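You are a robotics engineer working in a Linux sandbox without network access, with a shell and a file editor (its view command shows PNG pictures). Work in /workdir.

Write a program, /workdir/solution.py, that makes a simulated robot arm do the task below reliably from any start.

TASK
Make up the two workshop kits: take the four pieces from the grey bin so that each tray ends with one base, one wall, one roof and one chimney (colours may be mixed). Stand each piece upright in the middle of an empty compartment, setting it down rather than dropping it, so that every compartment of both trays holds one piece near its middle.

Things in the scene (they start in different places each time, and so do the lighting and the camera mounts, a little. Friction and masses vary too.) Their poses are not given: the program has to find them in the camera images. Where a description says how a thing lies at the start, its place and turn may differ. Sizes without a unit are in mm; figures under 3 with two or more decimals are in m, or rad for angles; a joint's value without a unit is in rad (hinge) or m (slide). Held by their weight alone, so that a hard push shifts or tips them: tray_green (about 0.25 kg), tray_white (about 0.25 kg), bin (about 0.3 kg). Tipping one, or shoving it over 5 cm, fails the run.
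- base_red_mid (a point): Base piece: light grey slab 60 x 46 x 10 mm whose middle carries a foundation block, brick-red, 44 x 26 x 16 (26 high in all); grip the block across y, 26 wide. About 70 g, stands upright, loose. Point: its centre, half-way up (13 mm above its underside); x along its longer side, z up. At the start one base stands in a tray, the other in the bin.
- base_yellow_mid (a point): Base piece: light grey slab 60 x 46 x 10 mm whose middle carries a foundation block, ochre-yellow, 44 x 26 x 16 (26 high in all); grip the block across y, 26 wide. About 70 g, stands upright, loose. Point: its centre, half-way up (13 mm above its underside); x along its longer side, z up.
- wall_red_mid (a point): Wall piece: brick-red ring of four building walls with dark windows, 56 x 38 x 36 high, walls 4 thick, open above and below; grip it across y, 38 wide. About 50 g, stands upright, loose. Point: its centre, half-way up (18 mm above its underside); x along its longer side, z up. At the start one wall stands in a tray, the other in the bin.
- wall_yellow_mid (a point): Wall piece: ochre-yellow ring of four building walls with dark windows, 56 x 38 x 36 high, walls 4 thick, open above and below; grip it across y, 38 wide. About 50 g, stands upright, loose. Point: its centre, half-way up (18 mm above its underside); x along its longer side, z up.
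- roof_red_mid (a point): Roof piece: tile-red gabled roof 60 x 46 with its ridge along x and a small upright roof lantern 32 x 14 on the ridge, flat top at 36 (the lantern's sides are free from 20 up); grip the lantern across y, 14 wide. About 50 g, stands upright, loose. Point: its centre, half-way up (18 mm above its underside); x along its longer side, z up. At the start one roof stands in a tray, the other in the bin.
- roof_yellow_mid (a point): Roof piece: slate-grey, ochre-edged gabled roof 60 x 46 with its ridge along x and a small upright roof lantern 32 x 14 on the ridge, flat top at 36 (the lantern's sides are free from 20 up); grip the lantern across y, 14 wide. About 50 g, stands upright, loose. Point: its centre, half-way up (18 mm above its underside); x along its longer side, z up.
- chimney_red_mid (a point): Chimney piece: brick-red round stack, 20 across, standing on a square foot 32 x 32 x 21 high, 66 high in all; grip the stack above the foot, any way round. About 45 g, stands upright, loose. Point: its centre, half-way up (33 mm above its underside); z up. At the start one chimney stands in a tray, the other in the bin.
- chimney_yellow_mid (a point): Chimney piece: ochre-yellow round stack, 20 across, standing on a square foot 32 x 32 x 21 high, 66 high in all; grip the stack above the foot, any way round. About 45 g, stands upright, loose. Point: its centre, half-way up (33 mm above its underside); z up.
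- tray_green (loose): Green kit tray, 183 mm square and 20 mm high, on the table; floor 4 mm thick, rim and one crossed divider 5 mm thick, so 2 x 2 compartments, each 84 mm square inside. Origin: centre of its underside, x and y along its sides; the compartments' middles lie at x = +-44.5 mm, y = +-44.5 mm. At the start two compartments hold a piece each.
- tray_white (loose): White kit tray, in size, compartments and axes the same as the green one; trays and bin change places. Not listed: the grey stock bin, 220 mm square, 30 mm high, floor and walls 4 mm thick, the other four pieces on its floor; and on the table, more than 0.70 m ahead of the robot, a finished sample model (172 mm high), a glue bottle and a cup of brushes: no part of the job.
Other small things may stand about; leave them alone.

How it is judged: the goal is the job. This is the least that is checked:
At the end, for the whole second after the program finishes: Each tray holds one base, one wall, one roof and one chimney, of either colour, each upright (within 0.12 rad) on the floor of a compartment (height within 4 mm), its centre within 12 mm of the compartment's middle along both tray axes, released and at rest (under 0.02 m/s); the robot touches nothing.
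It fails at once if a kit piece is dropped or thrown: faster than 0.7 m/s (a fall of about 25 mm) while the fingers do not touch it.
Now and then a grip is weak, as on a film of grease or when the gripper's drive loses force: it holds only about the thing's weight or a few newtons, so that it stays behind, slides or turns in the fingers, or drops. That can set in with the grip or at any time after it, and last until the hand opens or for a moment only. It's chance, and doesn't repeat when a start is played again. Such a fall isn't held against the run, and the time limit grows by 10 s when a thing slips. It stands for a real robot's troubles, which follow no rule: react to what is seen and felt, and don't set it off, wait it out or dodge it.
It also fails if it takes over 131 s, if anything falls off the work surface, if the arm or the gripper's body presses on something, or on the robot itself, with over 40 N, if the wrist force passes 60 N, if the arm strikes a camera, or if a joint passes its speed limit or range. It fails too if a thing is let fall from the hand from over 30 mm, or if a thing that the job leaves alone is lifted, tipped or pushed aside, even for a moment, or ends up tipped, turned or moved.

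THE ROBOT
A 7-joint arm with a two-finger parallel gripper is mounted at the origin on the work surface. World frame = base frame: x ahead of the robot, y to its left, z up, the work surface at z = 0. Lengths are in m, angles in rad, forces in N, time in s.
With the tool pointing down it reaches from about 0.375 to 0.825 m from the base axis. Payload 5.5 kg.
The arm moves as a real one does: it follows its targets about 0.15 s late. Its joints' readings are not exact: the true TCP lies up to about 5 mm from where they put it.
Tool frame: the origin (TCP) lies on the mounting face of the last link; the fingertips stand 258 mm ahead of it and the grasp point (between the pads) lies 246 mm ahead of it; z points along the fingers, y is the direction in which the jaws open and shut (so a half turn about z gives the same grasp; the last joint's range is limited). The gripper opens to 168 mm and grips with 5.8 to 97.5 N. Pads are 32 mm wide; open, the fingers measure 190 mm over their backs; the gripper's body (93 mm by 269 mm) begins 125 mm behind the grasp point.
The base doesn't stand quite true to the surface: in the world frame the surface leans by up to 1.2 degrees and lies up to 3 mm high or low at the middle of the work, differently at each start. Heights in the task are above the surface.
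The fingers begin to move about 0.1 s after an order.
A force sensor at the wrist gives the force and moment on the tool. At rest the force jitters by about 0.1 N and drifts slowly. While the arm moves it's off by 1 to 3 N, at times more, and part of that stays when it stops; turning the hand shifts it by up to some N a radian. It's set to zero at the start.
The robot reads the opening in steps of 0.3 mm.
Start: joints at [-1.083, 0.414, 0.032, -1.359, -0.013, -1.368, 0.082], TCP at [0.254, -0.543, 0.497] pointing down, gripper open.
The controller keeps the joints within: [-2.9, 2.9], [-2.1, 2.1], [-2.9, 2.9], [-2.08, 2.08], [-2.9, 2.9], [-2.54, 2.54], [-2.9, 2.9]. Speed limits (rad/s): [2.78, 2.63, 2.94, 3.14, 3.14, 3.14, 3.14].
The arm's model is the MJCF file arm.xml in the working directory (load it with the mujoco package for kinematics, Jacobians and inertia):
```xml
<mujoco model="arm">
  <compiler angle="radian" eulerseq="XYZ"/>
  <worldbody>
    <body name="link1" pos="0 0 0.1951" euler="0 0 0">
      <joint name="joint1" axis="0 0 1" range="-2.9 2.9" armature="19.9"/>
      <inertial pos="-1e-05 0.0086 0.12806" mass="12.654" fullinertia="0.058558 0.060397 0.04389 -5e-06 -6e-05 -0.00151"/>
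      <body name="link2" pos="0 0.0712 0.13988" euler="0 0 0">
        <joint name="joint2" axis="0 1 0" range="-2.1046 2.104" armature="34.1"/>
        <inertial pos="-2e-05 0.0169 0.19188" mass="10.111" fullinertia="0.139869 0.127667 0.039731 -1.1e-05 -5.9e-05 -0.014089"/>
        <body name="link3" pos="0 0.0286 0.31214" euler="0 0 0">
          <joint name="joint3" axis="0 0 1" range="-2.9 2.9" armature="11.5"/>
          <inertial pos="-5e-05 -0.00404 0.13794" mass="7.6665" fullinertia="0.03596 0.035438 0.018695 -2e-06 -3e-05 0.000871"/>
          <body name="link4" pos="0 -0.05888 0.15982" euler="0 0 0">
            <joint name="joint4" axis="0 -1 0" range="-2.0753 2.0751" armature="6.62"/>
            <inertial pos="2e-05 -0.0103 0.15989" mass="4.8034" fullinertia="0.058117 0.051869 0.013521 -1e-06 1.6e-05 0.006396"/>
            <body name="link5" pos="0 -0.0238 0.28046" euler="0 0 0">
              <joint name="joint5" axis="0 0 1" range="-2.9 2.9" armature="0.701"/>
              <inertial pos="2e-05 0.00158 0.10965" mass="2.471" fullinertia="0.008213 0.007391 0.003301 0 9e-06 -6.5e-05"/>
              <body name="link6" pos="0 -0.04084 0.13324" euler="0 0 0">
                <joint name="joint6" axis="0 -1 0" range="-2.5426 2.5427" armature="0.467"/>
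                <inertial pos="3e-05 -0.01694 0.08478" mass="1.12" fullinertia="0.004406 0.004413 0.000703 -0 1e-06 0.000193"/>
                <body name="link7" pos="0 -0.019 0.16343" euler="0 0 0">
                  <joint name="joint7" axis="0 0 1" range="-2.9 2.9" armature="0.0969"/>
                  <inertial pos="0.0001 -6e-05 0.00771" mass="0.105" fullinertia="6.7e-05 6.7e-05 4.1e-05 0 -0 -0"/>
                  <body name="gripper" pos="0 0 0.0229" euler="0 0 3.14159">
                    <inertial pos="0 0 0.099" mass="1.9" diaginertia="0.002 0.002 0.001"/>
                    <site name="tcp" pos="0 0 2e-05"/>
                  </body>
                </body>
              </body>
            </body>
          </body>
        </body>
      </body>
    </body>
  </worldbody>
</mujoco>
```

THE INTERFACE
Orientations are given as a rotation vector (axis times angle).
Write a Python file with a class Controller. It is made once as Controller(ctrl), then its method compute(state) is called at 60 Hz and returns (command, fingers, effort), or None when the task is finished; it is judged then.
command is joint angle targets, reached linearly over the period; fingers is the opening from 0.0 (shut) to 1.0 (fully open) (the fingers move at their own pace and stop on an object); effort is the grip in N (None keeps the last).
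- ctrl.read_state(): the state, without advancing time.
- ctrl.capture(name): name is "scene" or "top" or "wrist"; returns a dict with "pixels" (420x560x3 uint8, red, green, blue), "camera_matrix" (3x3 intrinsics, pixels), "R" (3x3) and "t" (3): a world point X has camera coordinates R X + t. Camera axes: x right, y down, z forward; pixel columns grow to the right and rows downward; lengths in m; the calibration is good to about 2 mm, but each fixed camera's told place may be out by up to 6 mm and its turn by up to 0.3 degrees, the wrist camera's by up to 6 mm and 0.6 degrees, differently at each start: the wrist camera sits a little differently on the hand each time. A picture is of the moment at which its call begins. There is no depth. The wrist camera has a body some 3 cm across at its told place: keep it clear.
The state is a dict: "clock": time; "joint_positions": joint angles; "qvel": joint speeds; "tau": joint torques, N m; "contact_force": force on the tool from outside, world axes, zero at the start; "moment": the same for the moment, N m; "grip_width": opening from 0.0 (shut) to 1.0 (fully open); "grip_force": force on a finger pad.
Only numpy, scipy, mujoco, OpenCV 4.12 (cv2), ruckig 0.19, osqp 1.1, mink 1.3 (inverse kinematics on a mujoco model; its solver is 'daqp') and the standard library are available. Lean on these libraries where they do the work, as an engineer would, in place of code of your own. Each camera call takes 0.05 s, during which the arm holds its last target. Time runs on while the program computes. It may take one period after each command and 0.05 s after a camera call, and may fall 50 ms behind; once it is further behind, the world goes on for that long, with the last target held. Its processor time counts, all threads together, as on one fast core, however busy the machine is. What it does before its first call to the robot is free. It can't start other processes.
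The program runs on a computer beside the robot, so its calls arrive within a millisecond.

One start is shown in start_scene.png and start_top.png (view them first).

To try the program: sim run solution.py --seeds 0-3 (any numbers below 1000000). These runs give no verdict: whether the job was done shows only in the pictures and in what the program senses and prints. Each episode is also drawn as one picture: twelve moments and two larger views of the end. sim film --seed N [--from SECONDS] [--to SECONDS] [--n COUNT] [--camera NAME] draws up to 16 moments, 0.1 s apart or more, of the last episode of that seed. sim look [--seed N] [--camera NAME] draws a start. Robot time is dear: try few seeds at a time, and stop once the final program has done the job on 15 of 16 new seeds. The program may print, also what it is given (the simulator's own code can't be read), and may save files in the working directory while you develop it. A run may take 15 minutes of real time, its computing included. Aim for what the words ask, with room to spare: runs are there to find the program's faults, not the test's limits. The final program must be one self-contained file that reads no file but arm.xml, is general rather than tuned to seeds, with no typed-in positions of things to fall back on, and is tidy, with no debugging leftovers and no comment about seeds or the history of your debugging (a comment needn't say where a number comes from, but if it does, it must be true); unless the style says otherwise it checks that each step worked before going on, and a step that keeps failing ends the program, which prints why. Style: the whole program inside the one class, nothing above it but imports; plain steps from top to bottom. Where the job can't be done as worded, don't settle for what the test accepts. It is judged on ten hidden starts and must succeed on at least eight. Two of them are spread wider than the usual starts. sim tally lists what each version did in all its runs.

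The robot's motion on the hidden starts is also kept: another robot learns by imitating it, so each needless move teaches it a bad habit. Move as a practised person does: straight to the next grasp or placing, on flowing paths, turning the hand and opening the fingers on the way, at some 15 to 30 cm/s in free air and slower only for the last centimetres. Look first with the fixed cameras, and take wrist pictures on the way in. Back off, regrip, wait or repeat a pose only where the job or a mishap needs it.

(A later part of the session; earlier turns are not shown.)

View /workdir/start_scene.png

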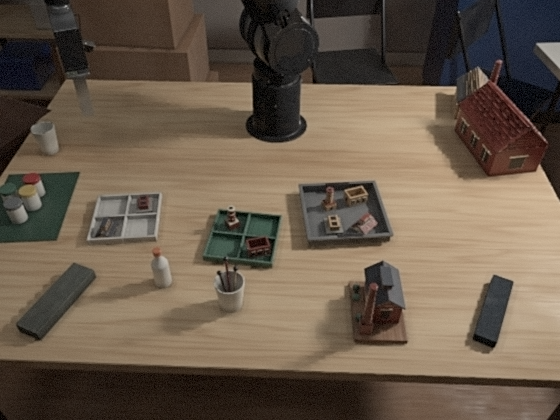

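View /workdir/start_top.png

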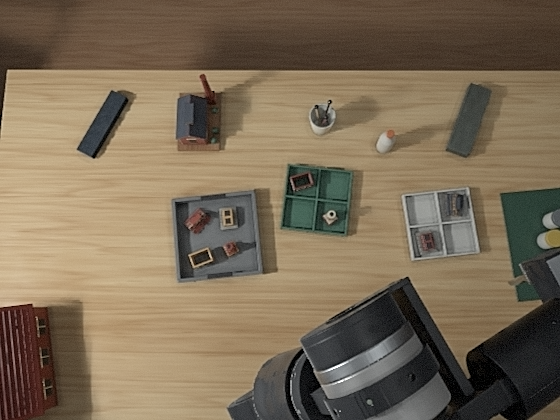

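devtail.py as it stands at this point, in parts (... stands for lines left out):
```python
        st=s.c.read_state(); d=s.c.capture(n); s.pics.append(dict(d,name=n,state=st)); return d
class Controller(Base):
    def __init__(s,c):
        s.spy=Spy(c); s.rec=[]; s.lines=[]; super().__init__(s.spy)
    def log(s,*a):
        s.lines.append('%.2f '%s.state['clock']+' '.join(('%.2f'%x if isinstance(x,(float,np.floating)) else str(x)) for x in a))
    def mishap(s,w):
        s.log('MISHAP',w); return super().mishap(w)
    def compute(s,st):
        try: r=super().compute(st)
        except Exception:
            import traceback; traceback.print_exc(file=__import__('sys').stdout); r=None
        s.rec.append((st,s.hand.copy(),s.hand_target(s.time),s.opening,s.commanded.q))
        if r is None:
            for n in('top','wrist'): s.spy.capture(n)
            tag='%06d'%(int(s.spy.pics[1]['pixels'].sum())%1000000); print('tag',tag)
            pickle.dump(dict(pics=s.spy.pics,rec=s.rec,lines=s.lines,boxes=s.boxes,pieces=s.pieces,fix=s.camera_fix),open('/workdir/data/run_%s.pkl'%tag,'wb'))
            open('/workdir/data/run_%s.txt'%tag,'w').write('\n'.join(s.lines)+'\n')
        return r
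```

```bash
cd /workdir; cp solution.py v1.py; python - <<'E'
s=open('solution.py').read()
def between(a,b): return s[s.index(a):s.index(b)]
boxes=between("    # ---------------------------------------------------------------- finding the trays","    # ---------------------------------------------------------------- finding the pieces")
calib=between("    def calibrate_wrist_camera","    # ---------------------------------------------------------------- finding the trays")
feat=between("    @staticmethod\n    def rectify","    def draw(")
model=between("    @staticmethod\n    def model_pieces","    # ---------------------------------------------------------------- geometry")
findp=between("    def find_pieces","    def refit_piece")
head='''import itertools
from types import SimpleNamespace

import cv2
import mink
import mujoco
import numpy as np
import ruckig
from scipy import fft
from scipy.spatial.transform import Rotation


class Controller:
    """Makes up the two kits.

    The job is the generator `job`; each of its yields hands one control period to the arm.
    A hand pose is (x, y, z of the fingertips' middle, yaw, pitch about the jaw axis, roll).
    A piece's pose (origin: the middle of its underside) is kept in the frame of a tray or the bin.
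    """

    KINDS = ("chimney", "wall", "roof", "base")
    # Each piece as stacked blocks, in mm: length, width, bottom, top.
    BLOCKS = dict(chimney=[(32, 32, 0, 21), (20, 20, 21, 66)],
                  wall=[(56, 38, 0, 36)],
                  roof=[(60, 46, 0, 7), (60, 32, 7, 13), (60, 20, 13, 19.5), (60, 6, 19.5, 24), (32, 14, 20, 36)],
                  base=[(60, 46, 0, 10), (44, 26, 10, 26)])
    # Where a piece can be gripped: block, height in mm, jaw axis. The first is the usual grip.
    GRIPS = dict(chimney=[(1, 46, "any")],
                 wall=[(0, 24, "y"), (0, 24, "x"), (0, 14, "y"), (0, 14, "x")],
                 roof=[(4, 28, "y"), (4, 28, "x"), (0, 10, "x")],
                 base=[(1, 18, "y"), (1, 18, "x"), (0, 6, "y"), (0, 6, "x")])
    BOX = dict(green=(.0915, .020), white=(.0915, .020), bin=(.116, .030))  # half side, rim height
    FLOOR_RGB = dict(green=(52, 82, 62), white=(135, 133, 129), bin=(92, 91, 91), table=(165, 135, 100))
    FLOOR = .004
    CELLS = [np.array([x, y]) for x in (-.0445, .0445) for y in (-.0445, .0445)]
    CLUTTER_X = .70  # tall things stand beyond this line
    FULL_OPENING = .168
    EFFORT = 15.
    DOWN = np.array([0., 0., -1.])
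    MAX_LEAN = np.radians(55)

    class Mishap(Exception):
        """A step went wrong; the piece has to be looked for and the step done again."""

    class Failure(Exception):
        """The job can't go on."""

    def __init__(self, ctrl):
        cv2.setNumThreads(1)
        spec = mujoco.MjSpec.from_file("arm.xml")
        spec.body("gripper").add_site(name="tips", pos=[0, 0, .258])
        for joint, limit in zip(spec.joints, (2.9, 2.1, 2.9, 2.07, 2.9, 2.54, 2.9)):
            joint.range = [.03 - limit, limit - .03]
        model = spec.compile()
        self.commanded, self.measured, self.trial = (mink.Configuration(model) for _ in range(3))
        self.reach = mink.FrameTask("tips", "site", position_cost=10., orientation_cost=1.)
        self.posture = mink.PostureTask(model, cost=[0, 0, .05, 0, 0, 0, 0])
        self.posture.set_target(np.zeros(7))
        self.limits = [mink.ConfigurationLimit(model, gain=.3)]
        self.pair = mujoco.MjData(mujoco.MjModel.from_xml_string(
            '<mujoco><worldbody><geom type="box" size="1 1 1"/><geom type="box" size="1 1 1"/></worldbody></mujoco>'))
        self.shapes = self.model_pieces()
        self.grasps = {kind: self.list_grasps(kind) for kind in self.KINDS}

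        self.ctrl = ctrl
        self.sense()
        self.commanded.update(np.array(self.state["joint_positions"]))
        self.goal, self.strokes, self.opening = self.hand.copy(), [], self.FULL_OPENING
        self.time, self.lead, self.clock = 0., 0., self.state["clock"]
        self.camera_fix, self.boxes, self.pieces, self.load = np.eye(4), {}, [], None
        self.steps = self.job()

    def compute(self, state):
        self.sense()
        try:
            if self.load and self.width < self.load.width - .004:
                self.steps.throw(self.Mishap("it slipped out of the fingers"))
            else:
                next(self.steps)
        except StopIteration:
            return None
        except self.Failure as why:
            print("Giving up:", why)
            return None
        return self.joint_targets(), self.opening / self.FULL_OPENING, self.EFFORT

    def log(self, *a):
        pass

    # ---------------------------------------------------------------- the job

    def job(self):
        self.calibrate_wrist_camera()
        views = [self.fixed_view("top"), self.fixed_view("scene")]
        frames = self.find_boxes(views)
        yield from self.find_pieces(views, frames)
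        self.share_out_compartments()

        while piece := self.next_piece():
            piece.tries += 1
            if piece.tries > 7:
                raise self.Failure(f"the {piece.kind} could not be put into its compartment")
            try:
                yield from self.pick(piece)
                if self.load:
                    yield from self.place(piece)
            except self.Mishap as what:
                print(f"{self.clock:.1f} s, {piece.colour} {piece.kind}: {what}")
                yield from self.recover(piece)

        yield from self.wait(self.time_left() + .15)
        print("Both kits are made up.")

    def share_out_compartments(self):
        """Sends each bin piece to the tray that lacks its kind, far compartments first."""
        stock = self.boxes["bin"][:3, 3]
        for piece in self.pieces:
            if piece.home is None:
                tray = next(name for name in ("green", "white") if not any(
                    p.box == name and p.kind == piece.kind for p in self.pieces))
                free = [(tray, i) for i in range(4) if all(p.home != (tray, i) for p in self.pieces)]
                piece.home = max(free, key=lambda cell: np.linalg.norm(self.cell_pose(cell)[:3, 3] - stock))

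    def next_piece(self):
        """First a piece already begun, then a tray piece just seen off its middle, then the bin's pieces."""
        todo = [piece for piece in self.pieces if not self.is_home(piece)]
        return min(todo, default=None, key=lambda p: (p.tries == 0, p.box == "bin" or not p.checked, p.box != "bin"))

    def is_home(self, piece):
        return self.off_home(piece) < (.009 if piece.checked else .005)

    def off_home(self, piece):
        tray, cell = piece.home
        if piece.box != tray or not self.stands(piece):
            return np.inf
        return np.abs(piece.pose[:2, 3] - self.CELLS[cell]).max()

    def pick(self, piece):
        """Goes to the piece, looks on the way in and grips it, unless it turns out to be in place."""
        grasp = yield from self.plan_grasp(piece)
        self.opening = grasp.opening
        self.travel(grasp.hand - np.r_[grasp.axis, 0, 0, 0] * grasp.hover)
        if self.stands(piece):
            for near in (.09, .015):
                view = yield from self.look_on_the_way(self.world(piece)[:3, 3], near)
                self.refit_box(view, piece.box)
                if (yield from self.refit_piece(view, piece, .016)):
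                    break
            else:
                raise self.Mishap("it is not where it was")
            if self.is_home(piece):
                return
            grasp = yield from self.plan_grasp(piece)
            self.opening = grasp.opening
        else:
            yield from self.wait(self.time_left() - .3)

        self.descend(grasp.hand, grasp.axis)
        if (yield from self.feel(self.time_left() + .05, 7.)):
            raise self.Mishap("the fingers met something on the way down")
        yield from self.close_fingers()
        if abs(self.width - grasp.width) > .005:
            raise self.Mishap(f"the fingers closed to {self.width * 1000:.0f} mm, not {grasp.width * 1000:.0f}")
        held = np.linalg.inv(self.tool) @ self.world(piece)
        held[1, 3] = 0  # the jaws centre it
        self.load = SimpleNamespace(piece=piece, held=held, width=self.width)

    def place(self, piece):
        """Carries the piece to its compartment, sets it down and checks how it stands.
        A piece that had fallen over is first stood up in the bin."""
        box, views = piece.home[0], []
        if abs(self.upright_pitch()) > .4:
            box, target = "bin", (yield from self.plan_righting(piece))
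            self.travel(target + [0, 0, .04, 0, 0, 0])
            yield from self.wait(self.time_left() - .3)
        elif self.off_home(piece) < .03:
            target = self.plan_placing(piece, any_yaw=True)
            yield from self.wait(self.stroke([0, 0, .007, 0, 0, 0], .03) - .15)
        else:
            self.travel(self.plan_placing(piece) + [0, 0, .035, 0, 0, 0])
            for near in (.09, .015):
                views = [(yield from self.look_on_the_way(self.cell_pose(piece.home)[:3, 3], near))]
                if self.refit_box(views[0], box):
                    views[0].frame = self.boxes[box]
                    break
            else:
                raise self.Failure(f"the {box} tray can't be made out from above")
            target = self.plan_placing(piece)

        # Come down briskly, then creep until the floor is felt. In a weak grip the piece slides up unfelt.
        self.descend(target + [0, 0, .005, 0, 0, 0], self.DOWN)
        self.stroke([0, 0, -.011 if box != "bin" else -.017, 0, 0, 0], .014, delay=self.time_left() - .2)
        brisk = self.time_left() - .011 / .014
        touched = (yield from self.feel(brisk, 7.)) or (yield from self.feel(self.time_left() + .15, 3.5))
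        self.log("touch", touched, self.hand[2] - target[2])
        self.let_go(piece)
        yield from self.wait(.2)

        rise = self.stroke([0, 0, self.height_over(self.goal) - self.goal[2], 0, 0, 0], .2)
        look_at = self.time + rise - .25
        for view in views:
            yield from self.check_neighbours(view, piece)
        yield from self.wait(look_at - self.time)
        if box == "bin":
            yield from self.wait(.3)
            yield from self.look_for(piece)
            return
        view = yield from self.wrist_view()
        self.refit_box(view, box)
        if not (yield from self.refit_piece(view, piece, .016)):
            raise self.Mishap("it does not stand where it was put")
        yield from self.check_neighbours(view, piece)

    def check_neighbours(self, view, piece):
        """Measures the tray's other pieces: some start too far from their compartment's middle."""
        for other in self.pieces:
            if other.box == piece.box and other is not piece and not other.checked:
                yield from self.refit_piece(view, other, .012, visible=.7)

    def let_go(self, piece):
        """Opens the fingers a little and notes where the piece should now be."""
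        self.put(piece, self.tool @ self.load.held)
        self.opening, self.load = self.width + .014, None

    def recover(self, piece):
        """Stops, backs away with open fingers, and finds the piece again."""
        self.halt()
        if self.load:
            width = self.load.width
            self.let_go(piece)
            self.opening = width + .018
        else:
            self.opening = max(self.opening, self.width + .014)
            yield from self.wait(.3)
        back = np.clip(self.height_over(self.goal) - self.goal[2], 0, None) / self.tool[2, 2] * self.tool[:3, 2]
        self.stroke(np.r_[-back * np.sign(back @ self.tool[:3, 2]), 0, 0, 0], .15)
        yield from self.wait(max(self.time_left(), .5))
        yield from self.look_for(piece)

    def look_for(self, piece):
        """Finds a piece near its last known place, however it lies, and any other that it has knocked."""
        if np.abs(self.goal[4:]).max() < .2:
            view = yield from self.wrist_view()
            self.refit_box(view, piece.box)
            if piece.pose[2, 2] > .95 and (yield from self.refit_piece(view, piece, .03, likeness=.6)):
                return

        spot = self.centre(piece)
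        for height, span in ((.17, .09), (.27, .16)):
            views = []
            for side in (-1, 1):
                offset = self.frame([0, 0, 0], self.goal[3])[:2, :2] @ [-.085, .06 * side]
                self.travel(np.r_[spot[:2] + offset, height, self.goal[3], 0, 0])
                yield from self.wait(self.time_left())
                views.append((yield from self.wrist_view()))
            for name, box in self.boxes.items():
                if np.linalg.norm(box[:2, 3] - spot[:2]) < .25:
                    for view in views:
                        self.refit_box(view, name)
            missing = [piece]
            for other in self.pieces:
                if other is not piece and np.linalg.norm(self.centre(other) - spot) < .13:
                    view = max(views, key=lambda v: self.compare(v, other, self.world(other))[1])
                    if self.compare(view, other, self.world(other))[1] > .9 and not (
                            self.stands(other) and (yield from self.refit_piece(view, other, .016))):
                        missing.append(other)
            for other in self.pieces:
                if not any(other is p for p in missing):
                    for view in views:
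                        self.mask(view, self.points(other, self.world(other)))
            if (yield from self.search(views, piece, spot, span)):
                for other in missing[1:]:
                    yield from self.search(views, other, self.centre(other), .06)
                return
        raise self.Failure(f"the {piece.colour} {piece.kind} is lost")

    # ---------------------------------------------------------------- where the hand goes

    def list_grasps(self, kind):
        """All ways to grip a piece, as poses of the hand in the piece's frame, each with a cost."""
        grasps = []
        for rank, (block, height, jaw) in enumerate(self.GRIPS[kind]):
            width = self.BLOCKS[kind][block][jaw != "x"] / 1000
            yaws = dict(y=(0, 180), x=(90, 270), any=range(0, 360, 15))[jaw]
            for yaw, pitch in itertools.product(np.radians(yaws), np.radians(range(-180, 180, 15))):
                cornerwise = abs(np.sin(2 * pitch)) > .8
                for depth, gap in itertools.product((.004, -.001, -.006)[:2 + cornerwise], (.009, .005)):
                    pose = self.hand_frame([0, 0, height / 1000, yaw, pitch, 0]) @ self.frame([0, 0, depth])
                    cost = (3 * (rank > 0) + 200 * (.004 - depth) + 100 * (.009 - gap)
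                            + 3 * abs(pitch) + 4 * (abs(pitch) > .4) + 6 * (abs(pitch) > 1.1))
                    grasps.append(SimpleNamespace(pose=pose, block=block, width=width, gap=gap, cost=cost))
        return grasps, np.array([g.pose for g in grasps]), np.array([g.cost for g in grasps])

    def plan_grasp(self, piece):
        """The cheapest grip that leaves the hand clear of everything, or else the least tight one."""
        grasps, poses, costs = self.grasps[piece.kind]
        pose = self.world(piece)
        if piece.kind == "chimney" and self.stands(piece):  # round, so the hand need not turn
            pose = self.frame(pose[:3, 3], self.goal[3])
        frames = pose @ poses
        lean = np.arccos(np.clip(-frames[:, 2, 2], -1, 1))
        usable = np.flatnonzero(lean < self.MAX_LEAN)
        hands = self.hand_pose(frames[usable])
        costs = costs[usable] + 2.5 * lean[usable] + 2 * np.abs(hands[:, 5]) + .5 * self.yaw_cost(hands)
        around, own = self.obstacles(piece), self.blocks(piece.kind, self.world(piece))

        best, best_clearance = None, -.002
        for count, k in enumerate(np.argsort(costs)[:1500]):
            grasp, frame = grasps[usable[k]], frames[usable[k]]
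            clearance = self.hand_clearance(frame, grasp.width, grasp.gap, around + own[:grasp.block])
            if clearance > best_clearance + .0005 or clearance > .0025:
                if lean[usable[k]] < .2 or (yield from self.can_reach(hands[k])):
                    reach_back = ((frame[:3, 3] - self.points(piece, self.world(piece))) @ frame[:3, 2]).max()
                    best_clearance = clearance
                    best = SimpleNamespace(hand=hands[k], axis=frame[:3, 2], hover=reach_back + .025,
                                           width=grasp.width, opening=grasp.width + 2 * grasp.gap)
                    self.log("grasp", count, grasp.block, grasp.width, grasp.gap, clearance * 1000, hands[k])
            if best_clearance > .0025:
                break
            if count % 10 == 9:
                yield
        if best is None:
            raise self.Failure(f"the {piece.colour} {piece.kind} lies where the fingers can't get round it")
        return best

    def upright_pitch(self):
        """The hand's pitch at which the held piece is upright."""
        return np.arctan2(-self.load.held[0, 2], -self.load.held[2, 2])

    def plan_placing(self, piece, any_yaw=False):
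        """The hand pose that stands the held piece in the middle of its compartment, square to the tray."""
        cell = self.cell_pose(piece.home)
        if any_yaw or piece.kind == "chimney":
            yaws = self.goal[3] + np.pi / 12 * np.arange(-12, 13) * (not any_yaw)
        else:
            yaws = self.yaw_of(cell) + np.pi / 2 * np.arange(-3, 4)
        hands = np.array([[*cell[:3, 3], yaw, self.upright_pitch(), 0] for yaw in yaws])
        hand = hands[self.yaw_cost(hands).argmin()]
        hand[:3] -= self.hand_frame(hand)[:3, :3] @ self.load.held[:3, 3]
        return hand

    def plan_righting(self, piece):
        """A hand pose that sets the held piece down in the bin, turned as far upright as the hand can lean."""
        pitch = np.clip(self.upright_pitch(), -self.MAX_LEAN, self.MAX_LEAN)
        around, options = self.obstacles(piece), []
        others = [self.centre(p) for p in self.pieces if p is not piece]
        for x, y in itertools.product(np.linspace(-.06, .06, 7), repeat=2):
            spot = (self.boxes["bin"] @ [x, y, self.FLOOR, 1])[:3]
            room = min(.106 - max(abs(x), abs(y)), np.linalg.norm((others - spot)[:, :2], axis=1).min() - .03)
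            bearing = np.arctan2(spot[1], spot[0])
            for yaw in bearing + np.radians(range(-135, 136, 15)):
                hand = np.r_[spot, yaw, pitch, 0]
                frame = self.hand_frame(hand)
                points = self.points(piece, frame @ self.load.held)
                hand[:3] += spot - np.r_[(points.min(axis=0) + points.max(axis=0))[:2] / 2, points[:, 2].min()]
                outwards = abs(spot[1] - .44 * frame[1, 2])
                options.append((-60 * room + abs(np.cos(yaw - bearing)) + 2 * outwards + .2 * abs(yaw - self.goal[3]), hand))
            yield
        for _, hand in sorted(options, key=lambda option: option[0]):
            if self.hand_clearance(self.hand_frame(hand + [0, 0, .005, 0, 0, 0]), self.width, .007, around) > .003:
                if (yield from self.can_reach(hand)):
                    self.log("righting", hand, self.upright_pitch())
                    return hand
        raise self.Failure(f"there is no room to stand the {piece.kind} up")

    def yaw_cost(self, hands):
        """Turning costs a little; nearing the last joint's stop or overhanging the tall things costs more."""
        yaw, bearing = hands[:, 3], np.arctan2(hands[:, 1], hands[:, 0])
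        overhang = hands[:, 0] + .135 * np.abs(np.sin(yaw)) + .047 * np.abs(np.cos(yaw)) - self.CLUTTER_X - .03
        return np.abs(yaw - self.goal[3]) + np.clip(40 * overhang, 0, 2) + 20 * np.clip(np.abs(yaw - bearing) - 2.4, 0, None)

    def height_over(self, pose):
        """The fingertip height that clears the rims and the pieces on the straight way to a hand pose."""
        path = np.linspace(self.goal[:2], pose[:2], 30)
        leaning = max(np.abs(pose[4:]).max(), np.abs(self.goal[4:]).max()) > .2
        top = max(box[2, 3] + .030 for box in self.boxes.values())
        for piece in self.pieces:
            if not (self.load and piece is self.load.piece):
                points = self.points(piece, self.world(piece))
                if leaning or np.linalg.norm(path - self.centre(piece)[:2], axis=1).min() < .08:
                    top = max(top, points[:, 2].max())
        if not self.load:
            return top + .035
        hang = max(hand[2] - self.points(self.load.piece, self.hand_frame(hand) @ self.load.held)[:, 2].min()
                   for hand in np.linspace(self.goal, pose, 3))
        return top + .020 + max(hang, .014)

    def obstacles(self, piece):
        """The floors, rims and other pieces, as (pose, half size) blocks."""
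        blocks = [(self.boxes[piece.box] @ self.frame([0, 0, -.05]), [.5, .5, .05])]
        for name, (half, rim) in self.BOX.items():
            box, thick = self.boxes[name], .005 if name == "bin" else .0025
            blocks.append((box, [half, half, self.FLOOR]))
            for turn, y in itertools.product((0, np.pi / 2), (thick - half, half - thick, 0)[:2 + (name != "bin")]):
                blocks.append((box @ self.frame([0, 0, 0], turn) @ self.frame([0, y, 0]), [half, thick, rim]))
        for other in self.pieces:
            if other is not piece:
                blocks += self.blocks(other.kind, self.world(other))
        return blocks

    def blocks(self, kind, pose):
        return [(pose @ self.frame([0, 0, (low + high) / 2000]), np.array([length, width, high - low]) / 2000)
                for length, width, low, high in self.BLOCKS[kind]]

    def hand_clearance(self, frame, width, gap, obstacles):
        """The least distance from the blocks to the gripper, whose fingers sweep from `gap` off the piece onto it."""
        body = frame @ self.frame([0, 0, -.1975]), [.0465, .135, .0605]
        parts = [body, (frame @ self.frame([.086, -.021, -.239]), [.025] * 3)]
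        for side, (thick, half_x, z, half_z) in itertools.product((-1, 1), ((.011, .016, -.025, .025), (.02, .02, -.095, .045))):
            half_y = (gap + thick - .001) / 2
            parts.append((frame @ self.frame([0, side * (width / 2 + .001 + half_y), z]), [half_x, half_y, half_z]))
        clutter = self.frame([self.CLUTTER_X + .22, 0, 0]), [.2, .6, .135]
        return min(self.distance([body], [clutter]), self.distance(parts, obstacles))

    def distance(self, these, those):
        data, model, least = self.pair, self.pair.model, .01
        for pose, half in these:
            data.geom_xpos[0], data.geom_xmat[0], model.geom_size[0] = pose[:3, 3], pose[:3, :3].ravel(), half
            for pose, half in those:
                data.geom_xpos[1], data.geom_xmat[1], model.geom_size[1] = pose[:3, 3], pose[:3, :3].ravel(), half
                least = min(least, mujoco.mj_geomDistance(model, data, 0, 1, .01, None))
        return least

    def can_reach(self, hand):
        self.trial.update(self.commanded.q)
        for pose in np.linspace(self.goal, hand, 6)[[1, 2, 3, 4, 5, 5]]:
            self.solve_ik(self.trial, pose)
        yield
        return np.linalg.norm(self.reach.compute_error(self.trial)) < .04

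    # ---------------------------------------------------------------- motion

    def travel(self, pose):
        """Up, across and down to a hand pose, each part blending into the next."""
        cruise = max(self.height_over(pose), pose[2])
        if cruise > self.goal[2] + .002:
            self.stroke([0, 0, cruise - self.goal[2], 0, 0, 0], .22)
        start = max(self.time_left() - .3, 0)
        duration = self.stroke((pose - self.goal) * [1, 1, 0, 1, 1, 1], .28, delay=start)
        if self.goal[2] > cruise + .06:
            sink = self.goal[2] - cruise - .02
            self.stroke([0, 0, -sink, 0, 0, 0], sink / max(.5 * duration, .7), delay=start + .35 * duration)
        self.stroke([0, 0, pose[2] - self.goal[2], 0, 0, 0], .12, delay=start + duration - .3)

    def descend(self, pose, axis):
        """Takes up sideways what the last picture showed, then comes along the axis onto the pose."""
        along = np.r_[axis * (axis @ (pose - self.goal)[:3]), 0, 0, 0]
        self.stroke(pose - self.goal - along, .15)
        self.stroke(along, .10, delay=self.time_left() - .25)

    def stroke(self, delta, speed, delay=0.):
        """Adds one jerk-limited straight move on top of those under way; returns its duration."""
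        delta = np.array(delta, float)
        length = max(np.linalg.norm(delta[:3]), .2 * abs(delta[3]), .45 * np.linalg.norm(delta[4:]), 1e-4)
        wish, profile = ruckig.InputParameter(1), ruckig.Trajectory(1)
        wish.current_position, wish.target_position = [0.], [1.]
        wish.max_velocity, wish.max_acceleration, wish.max_jerk = [speed / length], [.8 / length], [6. / length]
        ruckig.Ruckig(1).calculate(wish, profile)
        self.strokes.append(SimpleNamespace(start=self.time + max(delay, 0), delta=delta, profile=profile))
        self.goal = self.goal + delta
        return profile.duration

    def halt(self):
        self.goal, self.strokes = self.hand_target(self.time), []

    def time_left(self):
        return max([0.] + [s.start + s.profile.duration - self.time for s in self.strokes])

    def hand_target(self, time):
        pose = self.goal.copy()
        for s in self.strokes:
            pose -= s.delta * (1 - s.profile.at_time(min(max(time - s.start, 0), s.profile.duration))[0][0])
        return pose

    def joint_targets(self):
        clock = self.ctrl.read_state()["clock"]
        self.time, self.clock = self.time + min(clock - self.clock, .07), clock
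        self.strokes = [s for s in self.strokes if s.start + s.profile.duration > self.time]
        self.solve_ik(self.commanded, self.hand_target(self.time + self.lead))
        return self.commanded.q

    def solve_ik(self, arm, hand):
        self.reach.set_target(mink.SE3.from_matrix(self.hand_frame(hand)))
        for _ in range(2):
            arm.integrate_inplace(mink.solve_ik(arm, [self.reach, self.posture], 1., "daqp", .02, limits=self.limits), 1.)

    def sense(self):
        self.state = self.ctrl.read_state()
        self.measured.update(np.array(self.state["joint_positions"]))
        self.tool = self.measured.get_transform_frame_to_world("tips", "site").as_matrix()
        self.hand = self.hand_pose(self.tool[None])[0]
        self.width = self.state["grip_width"] * self.FULL_OPENING

    def wait(self, seconds):
        end = self.time + seconds
        while self.time < end:
            yield

    def feel(self, seconds, threshold):
        """Lets the motion run, but halts it and returns True when something pushes the hand up."""
        end, forces = self.time + seconds, []
        while self.time < end:
            forces.append(self.state["contact_force"][2])
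            if forces[-1] - np.median(forces[-20:]) > threshold:
                self.halt()
                self.goal[:3] = self.hand[:3]
                return True
            yield
        return False

    def close_fingers(self):
        self.opening = 0.
        end, widths = self.time + 1.5, []
        yield from self.wait(.2)
        while self.time < end and (len(widths) < 4 or np.ptp(widths[-4:]) > .0004):
            widths.append(self.width)
            yield

    # ---------------------------------------------------------------- pictures

    def make_view(self, shot, fix=np.eye(4)):
        """A picture with its projection, its viewpoint and a mask of the pixels the robot leaves free."""
        extrinsic = fix @ np.vstack([np.c_[shot["R"], shot["t"]], [0, 0, 0, 1]])
        rgb = shot["pixels"].astype(np.float32)
        return SimpleNamespace(rgb=rgb, smooth=cv2.GaussianBlur(rgb, (0, 0), .5), free=np.ones(rgb.shape[:2], np.float32),
                               P=shot["camera_matrix"] @ extrinsic[:3], eye=np.linalg.inv(extrinsic)[:, 3])

    def fixed_view(self, name):
        shot = self.ctrl.capture(name)
        view, links = self.make_view(shot), self.measured.data.xpos[2:]
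        for point in np.linspace(links[:-1], links[1:], 6).reshape(-1, 3):
            radius = .12 * shot["camera_matrix"][0, 0] / (view.P[2] @ np.r_[point, 1])
            cv2.circle(view.free, np.rint(self.project(view.P, point)).astype(int).tolist(), int(radius), 0, -1)
        return view

    def wrist_view(self):
        self.lead = .025  # the arm holds its target while the picture is taken
        yield
        self.lead = 0.
        view = self.make_view(self.ctrl.capture("wrist"), self.camera_fix)
        view.free[305:] = 0  # the gripper's body
        for side in (-1, 1):
            finger = itertools.product((-.018, .018), side * (self.width / 2 + np.array([-.002, .016])), (-.14, .002))
            self.mask(view, self.apply(self.tool, np.array(list(finger))))
        if self.load:
            self.mask(view, self.points(self.load.piece, self.tool @ self.load.held))
        return view

    def mask(self, view, points):
        cv2.fillConvexPoly(view.free, cv2.convexHull(np.rint(self.project(view.P, points)).astype(np.int32)), 0)

    def look_on_the_way(self, point, near):
        """A wrist picture as soon as the hand is near its goal and the point lies ahead of the fingers."""
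        while self.time_left() > 0:
            distance = np.linalg.norm((self.hand - self.goal)[:2])
            ahead = self.tool[:3, 0] @ (point - self.tool[:3, 3])
            if distance < near and np.abs(self.hand - self.goal)[3:].max() < .5 and (ahead > -.01 or distance < .015):
                break
            yield
        return (yield from self.wrist_view())

'''
pieces='''    # ---------------------------------------------------------------- finding the pieces

    def find_pieces(self, views, frames):
        """Scores every shape all over each container, then takes the best whole arrangement:
        one piece of each kind in the bin, the other of each kind in a tray, two to a tray."""
        options = [(key, self.frame([0, 0, 0], yaw)) for key in self.shapes
                   for yaw in np.radians(range(0, 90, 30) if key[0] == "chimney" else range(0, 180, 18))]
        found = {(place, kind): [] for place in ("bin", "trays") for kind in self.KINDS}
        for name in self.BOX:
            span, scores = .08 if name == "bin" else .07, 0
            for view, frame in zip(views, frames[name]):
                scores += yield from self.match(view, frame @ self.frame([0, 0, self.FLOOR]), name, options, span, .0025)
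            grid = np.stack(np.meshgrid(*[np.linspace(-span, span, scores.shape[1])] * 2), axis=2)
            for kind, (cell, middle) in itertools.product(self.KINDS, enumerate(self.CELLS)):
                inside = np.abs(grid - middle).max(axis=2) < (.045 if name == "bin" else .026)
                peaks = [(score[inside].max(), k) for k, score in enumerate(scores) if options[k][0][0] == kind]
                red, yellow = (max(peak for peak in peaks if options[peak[1]][0][1] == c) for c in ("red", "yellow"))
                score, k = max(red, yellow)
                found["bin" if name == "bin" else "trays", kind].append(SimpleNamespace(
                    kind=kind, box=name, pose=self.frame([*grid[inside][scores[k][inside].argmax()], self.FLOOR]) @ options[k][1],
                    home=None if name == "bin" else (name, cell), tries=0, checked=False,
                    score=score, redness=red[0] - yellow[0]))

        def possible(pieces):
            return sum(p.box == "green" for p in pieces) == sum(p.box == "white" for p in pieces) and all(
                a.box != b.box or (np.linalg.norm(a.pose[:2, 3] - b.pose[:2, 3]) > .045 and (a.box == "bin" or a.home != b.home))
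                for a, b in itertools.combinations(pieces, 2))

        for place in ("bin", "trays"):
            ranked = sorted(itertools.product(*[found[place, kind] for kind in self.KINDS]),
                            key=lambda pieces: -sum(p.score for p in pieces))
            self.pieces += next(filter(possible, ranked), ())
        if len(self.pieces) < 8:
            raise self.Failure("the eight pieces can't be told apart")
        for a, b in zip(self.pieces[:4], self.pieces[4:]):
            a.colour, b.colour = ("red", "yellow") if a.redness > b.redness else ("yellow", "red")

    def refit_piece(self, view, piece, span, visible=.3, likeness=.4):
        """Finds an upright piece within `span` of its place in a wrist picture. False if it isn't seen."""
        box, floor = self.boxes[piece.box], self.floor_under(self.centre(piece))
        pose = self.frame([*piece.pose[:2, 3], 0 if floor == "table" else self.FLOOR], self.yaw_of(piece.pose))
        if self.compare(view, piece, box @ pose)[1] < visible:
            return False
        half_turn = 45 if piece.kind == "chimney" else 90
        for turns, span, res in ((range(-half_turn, half_turn, 15), span, .002), (range(-8, 9, 4), .003, .001)):
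            options = [((piece.kind, piece.colour), self.frame([0, 0, 0], yaw)) for yaw in np.radians(turns)]
            scores = yield from self.match(view, box @ pose, floor, options, span, res)
            pose = pose @ self.peak(scores, options, res)
        fit, seen = self.compare(view, piece, box @ pose)
        self.log("piece", piece.kind, piece.colour, piece.box, (pose - piece.pose)[:2, 3] * 1000, pose[:2, 3] * 1000, "fit", fit, "seen", seen)
        if fit > likeness:
            piece.pose, piece.checked = pose, True
        return fit > likeness

    def search(self, views, piece, spot, span):
        """Finds a piece in any attitude: tries attitudes all round, then improves the best few."""
        key, ground = (piece.kind, piece.colour), self.boxes[piece.box]
        x, y, _, _ = np.linalg.inv(ground) @ np.r_[spot, 1]
        frame = ground @ self.frame([x, y, self.FLOOR])
        options, period = [], 90 if piece.kind == "chimney" else 180
        for tilt in np.radians(np.arange(0, 181, 22.5)):
            for roll in np.radians(np.linspace(0, period, 1 + int(period / 30 * np.sin(tilt) ** .5 * .99), endpoint=False)
                                   if np.sin(tilt) < .1 else range(0, period, 30 if period == 180 else 45)):
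                for yaw in np.radians(range(0, 360 if np.sin(tilt) > .1 else period, 20)):
                    pose = self.frame([0, 0, 0], yaw, tilt) @ self.frame([0, 0, 0], roll)
                    points = self.points(piece, pose)
                    pose[:3, 3] = -np.r_[(points.min(axis=0) + points.max(axis=0))[:2] / 2, points[:, 2].min()]
                    options.append((key, pose))
            yield
        scores = 0
        for view in views:
            scores += yield from self.match(view, frame, self.floor_under(spot), options, span, .003)

        starts, found = [], []
        for k in np.argsort(-scores.max(axis=(1, 2)))[:150]:
            pose = frame @ self.peak(scores[k:k + 1], options[k:k + 1], .003)
            if len(starts) < 10 and all(other[:3, 2] @ pose[:3, 2] < .85 or np.linalg.norm((other - pose)[:3, 3]) > .025
                                        or abs(other[:3, 0] @ pose[:3, 0]) < .7 for other in starts):
                starts.append(pose)
        for pose in starts:
            found.append((yield from self.improve(views, piece, pose, (12, 12, 8), .002)))
        starts, found = sorted(found, key=lambda f: -f[0])[:4], []
        for _, pose in starts:
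            found.append((yield from self.improve(views, piece, pose, (8, 5, 5, 3, 3), .00125)))
        fit, pose = max(found, key=lambda f: f[0])
        self.log("search", piece.kind, piece.colour, [(round(f, 2), round(np.degrees(np.arccos(p[2, 2])))) for f, p in found], pose[:3, 3], pose[:3, 2])
        self.found = found
        if fit < .35:
            return False
        self.put(piece, pose)
        piece.checked = True
        for view in views:
            self.mask(view, self.points(piece, pose))
        return True

    def improve(self, views, piece, pose, steps, res):
        """Climbs to a better pose by small turns (degrees) and shifts. Returns the fit and the pose."""
        for step in steps:
            centre = self.apply(pose, np.array([0, 0, self.BLOCKS[piece.kind][-1][3] / 2000]))
            frame = self.frame(centre - [0, 0, .028])
            moves = [self.frame([0, 0, .028 + lift * step / 2000]) for lift in (0, -1, 1, 0, 0, 0, 0, 0, 0)]
            for move, turn in zip(moves[3:], np.vstack([np.eye(3), -np.eye(3)])):
                move[:3, :3] = cv2.Rodrigues(np.radians(step) * turn)[0]
            options = [((piece.kind, piece.colour), move @ self.frame(-centre) @ pose) for move in moves]
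            scores = 0
            for view in views:
                scores += yield from self.match(view, frame, self.floor_under(centre), options, 3 * res, res)
            pose = frame @ self.peak(scores, options, res)
        return np.mean([self.compare(view, piece, pose)[0] for view in views]), pose

    def peak(self, scores, options, res):
        """The best option's pose, moved by its best shift."""
        k, row, column = np.unravel_index(scores.argmax(), scores.shape)
        middle = scores.shape[1] // 2
        return self.frame([(column - middle) * res, (row - middle) * res, 0]) @ options[k][1]

    def match(self, view, frame, floor, options, span, res):
        """For each (shape, pose) option, how well it fits the picture at every shift within
        +-span of the frame's origin. Drawings and picture are compared on a level plane."""
        half, shifts = int(.05 / res), round(span / res)
        n = fft.next_fast_len(2 * (half + shifts) + 1, real=True)
        seen, free = self.observe(view, frame, res, half + shifts, n)
        seen, eye, scores = fft.rfft2(seen * free), (np.linalg.inv(frame) @ view.eye)[:3], []
        for count, (key, pose) in enumerate(options):
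            drawn, _ = self.draw(key, pose, eye, res, half, floor)
            overlap = fft.irfft2((seen * fft.rfft2(drawn, (n, n)).conj()).sum(axis=0), (n, n))
            scores.append(overlap[:2 * shifts + 1, :2 * shifts + 1] / np.linalg.norm(drawn))
            if count % 8 == 7:
                yield
        return np.array(scores)

    def compare(self, view, piece, pose):
        """The correlation between the picture and the piece drawn at a world pose, and the share in sight."""
        centre, res, half = self.points(piece, pose).mean(axis=0), .00125, 40
        frame = self.frame(centre - [0, 0, .028])
        seen, free = self.observe(view, frame, res, half, 2 * half + 1)
        drawn, outline = self.draw((piece.kind, piece.colour), np.linalg.inv(frame) @ pose,
                                   view.eye[:3] - frame[:3, 3], res, half, self.floor_under(centre))
        window = free * cv2.dilate(outline, np.ones((7, 7)))
        seen, drawn = seen * window, drawn * window
        fit = np.vdot(seen, drawn) / (np.linalg.norm(seen) * np.linalg.norm(drawn) + 1e-6)
        return fit, (free * outline).sum() / outline.sum()

    def observe(self, view, frame, res, half, size):
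        """The picture's features and mask on the plane 28 mm over a frame, whose origin falls on pixel `half`."""
        rgb, free = self.rectify(view, frame @ self.frame([-half * res, -half * res, .028]), res, (size, size))
        seen = self.features(rgb, res)
        seen[:3] -= np.median(seen[:3, ::2, ::2].reshape(3, -1), axis=1)[:, None, None]
        return seen, free

    def draw(self, key, pose, eye, res, half, floor):
        """The features and outline of a piece seen from `eye`, on the same plane as `observe`."""
        shape, size, floor = self.shapes[key], 2 * half + 1, self.FLOOR_RGB[floor]
        points, normals = self.apply(pose, shape.points), shape.normals @ pose[:3, :3].T
        xy = eye[:2] + (points[:, :2] - eye[:2]) * (eye[2] - .028) / (eye[2] - points[:, 2:])
        pixels = np.rint(((xy / res + half) * 3 + 1) * 16).astype(np.int32)
        colours = np.where(shape.colours > 0, shape.colours * (.65 + .35 * normals[:, 2:]), np.multiply(floor, .45)).tolist()
        faces = np.flatnonzero(((eye - points[shape.starts[:-1]]) * normals).sum(axis=1) > 0)
        if key[0] != "wall" and (eye - pose[:3, 3]) @ pose[:3, 2] < 0:
            faces = faces[::-1]
        image = cv2.merge([np.full((3 * size, 3 * size), c, np.uint8) for c in floor])
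        for k in faces:
            cv2.fillConvexPoly(image, pixels[shape.starts[k]:shape.starts[k + 1]], colours[k], cv2.LINE_8, 4)
        image = np.float32(cv2.resize(image, (size, size), interpolation=cv2.INTER_AREA))
        drawn = self.features(cv2.GaussianBlur(image, (0, 0), .6), res)
        outline = cv2.fillConvexPoly(np.zeros((size, size), np.float32), cv2.convexHull(pixels // 3), 1, cv2.LINE_8, 4)
        return drawn - drawn[:, :1, :1], outline

'''
model=model.replace('''            faces["wall", name] = lid(inner, 0, shade) + sides(inner[::-1], 0, 36, paint) + sides(outer, 0, 36, paint)
            for k in range(4):
                faces["wall", name] += lid([outer[k - 1], outer[k], inner[k], inner[k - 1]], 36, paint)
''','''            wall = lid(inner, 0, shade) + lid(inner[::-1], 36, shade) + sides(inner[::-1], 0, 36, paint)
            wall += sides(outer, 0, 36, paint) + sides(outer, 0, 3, slab)[::2]
            for low, high, colour in ((9, 24, dark), (24, 27, cream)):
                wall += sides(rect(56, 11), low, high, colour)[1::2]
                for x in (-17, 0, 17):
                    wall += sides(rect(9, 38, x), low, high, colour)[::2]
            for k in range(4):
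                rim = [outer[k - 1], outer[k], inner[k], inner[k - 1]]
                wall += lid(rim, 36, paint) + lid(rim[::-1], 0, paint)
            faces["wall", name] = wall
''')
geo='''    # ---------------------------------------------------------------- geometry

    def world(self, piece):
        return self.boxes[piece.box] @ piece.pose

    def put(self, piece, pose):
        """Notes a piece's world pose in the frame of the nearest container."""
        piece.box = min(self.boxes, key=lambda name: np.linalg.norm((self.boxes[name] - pose)[:2, 3]) - self.BOX[name][0])
        piece.pose, piece.checked = np.linalg.inv(self.boxes[piece.box]) @ pose, False

    def stands(self, piece):
        return piece.pose[2, 2] > np.cos(.1) and piece.pose[2, 3] < .011

    def points(self, piece, pose):
        return self.apply(pose, self.shapes[piece.kind, piece.colour].points)

    def centre(self, piece):
        return self.apply(self.world(piece), np.array([0, 0, self.BLOCKS[piece.kind][-1][3] / 2000]))

    def cell_pose(self, cell):
        return self.boxes[cell[0]] @ self.frame([*self.CELLS[cell[1]], self.FLOOR])

    def floor_under(self, point):
        return next((name for name, box in self.boxes.items()
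                     if np.abs((point - box[:3, 3]) @ box[:3, :2]).max() < self.BOX[name][0]), "table")

    @staticmethod
    def frame(position, yaw=0., pitch=0., roll=0.):
        pose = np.eye(4)
        pose[:3, 3] = position
        for turn in ((0., 0., yaw), (0., pitch, 0.), (roll, 0., 0.)):
            if any(turn):
                pose[:3, :3] = pose[:3, :3] @ cv2.Rodrigues(np.array(turn))[0]
        return pose

    def hand_frame(self, hand):
        return self.frame(hand[:3], *hand[3:]) * [1, -1, -1, 1]

    @staticmethod
    def hand_pose(frames):
        """The hand poses of tool frames; the yaw is taken within a half turn of the arm's bearing."""
        angles = Rotation.from_matrix(frames[:, :3, :3] * [1, -1, -1]).as_euler("ZYX")
        bearing = np.arctan2(frames[:, 1, 3], frames[:, 0, 3])
        angles[:, 0] = bearing + (angles[:, 0] - bearing + np.pi) % (2 * np.pi) - np.pi
        return np.c_[frames[:, :3, 3], angles]

    @staticmethod
    def apply(pose, points):
        return points @ pose[:3, :3].T + pose[:3, 3]

    @staticmethod
    def project(matrix, points):
        image = points @ matrix[:, :3].T + matrix[:, 3]
        return image[..., :2] / image[..., 2:]

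    @staticmethod
    def yaw_of(pose):
        return np.arctan2(pose[1, 0], pose[0, 0])
'''
boxes=boxes.replace("support > .35","support > .25")
open('solution.py','w').write(head+calib+boxes+pieces+feat+model+geo)
E
python - <<'E'
s=open('/workdir/devtail.py').read()
s=s.replace("""    def mishap(s,w):
        s.log('MISHAP',w); return super().mishap(w)
""","""        s.lines[-1]=s.lines[-1].replace('np.float32','').replace('np.float64','')
    def recover(s,p):
        s.log('MISHAP',p.kind); yield from super().recover(p)
    def search(s,views,piece,spot,span):
        import copy
        s.searches.append(copy.deepcopy(dict(views=[dict(pix=v.rgb.astype(np.uint8),free=v.free.astype(np.uint8),P=v.P,eye=v.eye) for v in views],piece=piece,spot=spot,span=span,boxes=s.boxes,pieces=s.pieces,t=s.clock)))
        r=yield from super().search(views,piece,spot,span)
        s.searches[-1]['result']=s.world(piece) if r else None
        return r
    def travel(s,pose):
        super().travel(pose)
        if s.load and s.load.piece.tries==1 and s.load.piece.kind in s.victims:
            s.drop_at=s.time+s.time_left()*np.random.default_rng().uniform(*WHEN)
""")
s=s.replace("s.lines=[];","s.lines=[]; s.searches=[]; s.drop_at=1e9; s.victims=list(np.random.default_rng().permutation(KINDS)[:DROPS]);")
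s=s.replace("        s.rec.append(","        if r and s.load and s.drop_at<s.time<s.drop_at+.12: r=(r[0],(s.load.width+.004)/.168,r[2]); s.log('INJECT')\n        s.rec.append(")
s=s.replace("lines=s.lines,","lines=s.lines,searches=s.searches,").replace("tag='%06d'%(int(s.spy.pics[1]['pixels'].sum())%1000000)","tag='%06d'%np.random.default_rng().integers(1000000)")
open('/workdir/devtail.py','w').write(s)
E
cat > mk.sh <<'E'
(cat solution.py; echo "DROPS=${1:-0}; WHEN=${2:-(.15,.8)}; KINDS=${3:-Controller.KINDS}"; cat devtail.py) > dev.py
E
cat > z.py <<'E'
from off import *
import time
sup=[]
for i,d in enumerate(starts()):
    solution.Controller.log=lambda s,*a: sup.append(a) 
    t=time.time();c,v,f=start(d);t1=time.time();c.share_out_compartments();o=[]
    for p in c.pieces[:4]:
        t2=time.time();g=drain(c.plan_grasp(p));a=sup[-1];o.append('%s n%d g%.0f c%.1f %.0fms'%(p.kind,a[1],a[4]*1000,a[5],1000*(time.time()-t2)))
    print(i,'%.1f'%(t1-t),[round(float(a[2]),2) for a in sup if a[0]=='calib'][-1],o,[round(c.off_home(p)*1000) for p in c.pieces[4:]])
E
export OMP_NUM_THREADS=1 OPENBLAS_NUM_THREADS=1; python z.py
```

```text
0 1.5 1.0 ['chimney n0 g9 c10.0 6ms', 'wall n0 g9 c7.5 5ms', 'roof n0 g9 c4.5 5ms', 'base n0 g9 c4.0 5ms'] [5, 2, 2, 3]
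1 1.7 1.0 ['chimney n0 g9 c10.0 8ms', 'wall n0 g9 c10.0 6ms', 'roof n0 g9 c4.5 5ms', 'base n0 g9 c4.0 6ms'] [3, 2, 6, 14]
2 1.7 1.0 ['chimney n0 g9 c10.0 7ms', 'wall n0 g9 c10.0 6ms', 'roof n1 g5 c4.5 9ms', 'base n0 g9 c4.0 6ms'] [4, 2, 1, 4]
3 1.7 1.0 ['chimney n0 g9 c10.0 4ms', 'wall n0 g9 c10.0 3ms', 'roof n0 g9 c4.5 3ms', 'base n0 g9 c4.0 3ms'] [4, 11, 5, 5]
4 1.2 1.0 ['chimney n0 g9 c10.0 5ms', 'wall n0 g9 c10.0 3ms', 'roof n0 g9 c4.5 3ms', 'base n0 g9 c4.0 4ms'] [6, 5, 1, 4]
5 1.3 1.0 ['chimney n0 g9 c10.0 5ms', 'wall n0 g9 c10.0 6ms', 'roof n1 g5 c4.5 7ms', 'base n1 g5 c4.0 6ms'] [4, 8, 3, 2]
6 1.4 1.0 ['chimney n0 g9 c10.0 6ms', 'wall n0 g9 c10.0 4ms', 'roof n0 g9 c4.5 3ms', 'base n0 g9 c4.0 3ms'] [2, 10, 5, 5]
7 1.3 1.0 ['chimney n0 g9 c10.0 5ms', 'wall n0 g9 c10.0 3ms', 'roof n0 g9 c4.5 3ms', 'base n0 g9 c4.0 3ms'] [2, 1, 10, 5]
8 1.4 0.98 ['chimney n0 g9 c10.0 5ms', 'wall n0 g9 c10.0 4ms', 'roof n0 g9 c4.5 4ms', 'base n0 g9 c4.0 4ms'] [3, 6, 2, 2]
9 1.4 1.0 ['chimney n0 g9 c10.0 5ms', 'wall n0 g9 c10.0 4ms', 'roof n1 g5 c4.5 5ms', 'base n0 g9 c4.0 5ms'] [5, 2, 2, 7]
10 1.2 1.0 ['chimney n0 g9 c10.0 4ms', 'wall n0 g9 c10.0 3ms', 'roof n0 g9 c4.5 3ms', 'base n0 g9 c4.0 3ms'] [5, 7, 3, 3]
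11 1.3 1.0 ['chimney n0 g9 c10.0 7ms', 'wall n0 g9 c10.0 4ms', 'roof n0 g9 c4.5 3ms', 'base n0 g9 c4.0 3ms'] [6, 2, 4, 5]
12 1.3 1.0 ['chimney n0 g9 c10.0 7ms', 'wall n0 g9 c10.0 5ms', 'roof n0 g9 c4.5 4ms', 'base n0 g9 c4.0 3ms'] [8, 3, 2, 6]
13 1.3 1.0 ['chimney n0 g9 c10.0 5ms', 'wall n0 g9 c10.0 3ms', 'roof n0 g9 c4.5 3ms', 'base n0 g9 c4.0 3ms'] [3, 3, 2, 2]
14 1.2 1.0 ['chimney n0 g9 c10.0 5ms', 'wall n0 g9 c4.5 3ms', 'roof n1 g5 c4.5 5ms', 'base n0 g9 c4.0 3ms'] [5, 7, 5, 3]
15 1.2 1.0 ['chimney n0 g9 c10.0 4ms', 'wall n0 g9 c6.5 3ms', 'roof n0 g9 c4.5 3ms', 'base n0 g9 c4.0 3ms'] [2, 6, 4, 6]
16 1.3 1.0 ['chimney n0 g9 c10.0 6ms', 'wall n0 g9 c9.3 3ms', 'roof n0 g9 c4.5 3ms', 'base n0 g9 c4.0 4ms'] [3, 3, 4, 3]
17 1.2 0.88 ['chimney n0 g9 c10.0 4ms', 'wall n0 g9 c4.5 4ms', 'roof n1 g5 c4.5 6ms', 'base n0 g9 c4.0 4ms'] [5, 2, 4, 5]
18 1.4 1.0 ['chimney n0 g9 c10.0 6ms', 'wall n0 g9 c10.0 4ms', 'roof n0 g9 c4.5 3ms', 'base n0 g9 c4.0 4ms'] [6, 5, 2, 2]
19 1.4 1.0 ['chimney n0 g9 c10.0 4ms', 'wall n0 g9 c10.0 3ms', 'roof n0 g9 c4.5 3ms', 'base n0 g9 c4.0 3ms'] [3, 6, 3, 4]
20 1.3 1.0 ['chimney n0 g9 c10.0 6ms', 'wall n0 g9 c10.0 4ms', 'roof n0 g9 c4.5 3ms', 'base n0 g9 c4.0 3ms'] [2, 3, 5, 12]
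21 1.4 1.0 ['chimney n0 g9 c10.0 4ms', 'wall n0 g9 c10.0 4ms', 'roof n0 g9 c4.5 5ms', 'base n0 g9 c4.0 5ms'] [4, 8, 2, 1]
22 1.5 1.0 ['chimney n0 g9 c10.0 7ms', 'wall n0 g9 c10.0 6ms', 'roof n0 g9 c4.5 5ms', 'base n0 g9 c4.0 6ms'] [5, 3, 2, 3]
23 1.5 0.64 ['chimney n0 g9 c10.0 5ms', 'wall n0 g9 c4.0 3ms', 'roof n4 g9 c7.1 9ms', 'base n0 g9 c4.0 4ms'] [5, 1, 2, 3]
24 1.8 1.0 ['chimney n0 g9 c10.0 5ms', 'wall n0 g9 c10.0 3ms', 'roof n0 g9 c4.5 4ms', 'base n0 g9 c4.0 3ms'] [5, 14, 4, 4]
25 1.4 1.0 ['chimney n0 g9 c10.0 6ms', 'wall n0 g9 c10.0 4ms', 'roof n0 g9 c4.5 4ms', 'base n0 g9 c4.0 4ms'] [4, 5, 2, 6]
26 1.7 0.87 ['chimney n0 g9 c10.0 5ms', 'wall n0 g9 c10.0 4ms', 'roof n0 g9 c4.5 3ms', 'base n2 g9 c9.0 6ms'] [5, 2, 6, 2]
27 1.6 1.0 ['chimney n0 g9 c10.0 8ms', 'wall n0 g9 c10.0 6ms', 'roof n0 g9 c4.5 6ms', 'base n0 g9 c4.0 6ms'] [2, 7, 4, 4]
28 1.6 1.0 ['chimney n0 g9 c10.0 4ms', 'wall n0 g9 c10.0 3ms', 'roof n0 g9 c4.5 3ms', 'base n0 g9 c4.0 3ms'] [5, 4, 8, 10]
29 1.5 0.97 ['chimney n0 g9 c10.0 7ms', 'wall n0 g9 c10.0 6ms', 'roof n0 g9 c4.5 5ms', 'base n0 g9 c4.0 4ms'] [4, 3, 5, 3]
30 1.4 1.0 ['chimney n0 g9 c10.0 5ms', 'wall n0 g9 c10.0 4ms', 'roof n0 g9 c4.5 3ms', 'base n0 g9 c4.0 3ms'] [4, 17, 5, 2]
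31 1.5 1.0 ['chimney n0 g9 c10.0 6ms', 'wall n0 g9 c10.0 3ms', 'roof n0 g9 c4.5 3ms', 'base n0 g9 c4.0 3ms'] [3, 13, 5, 2]
```

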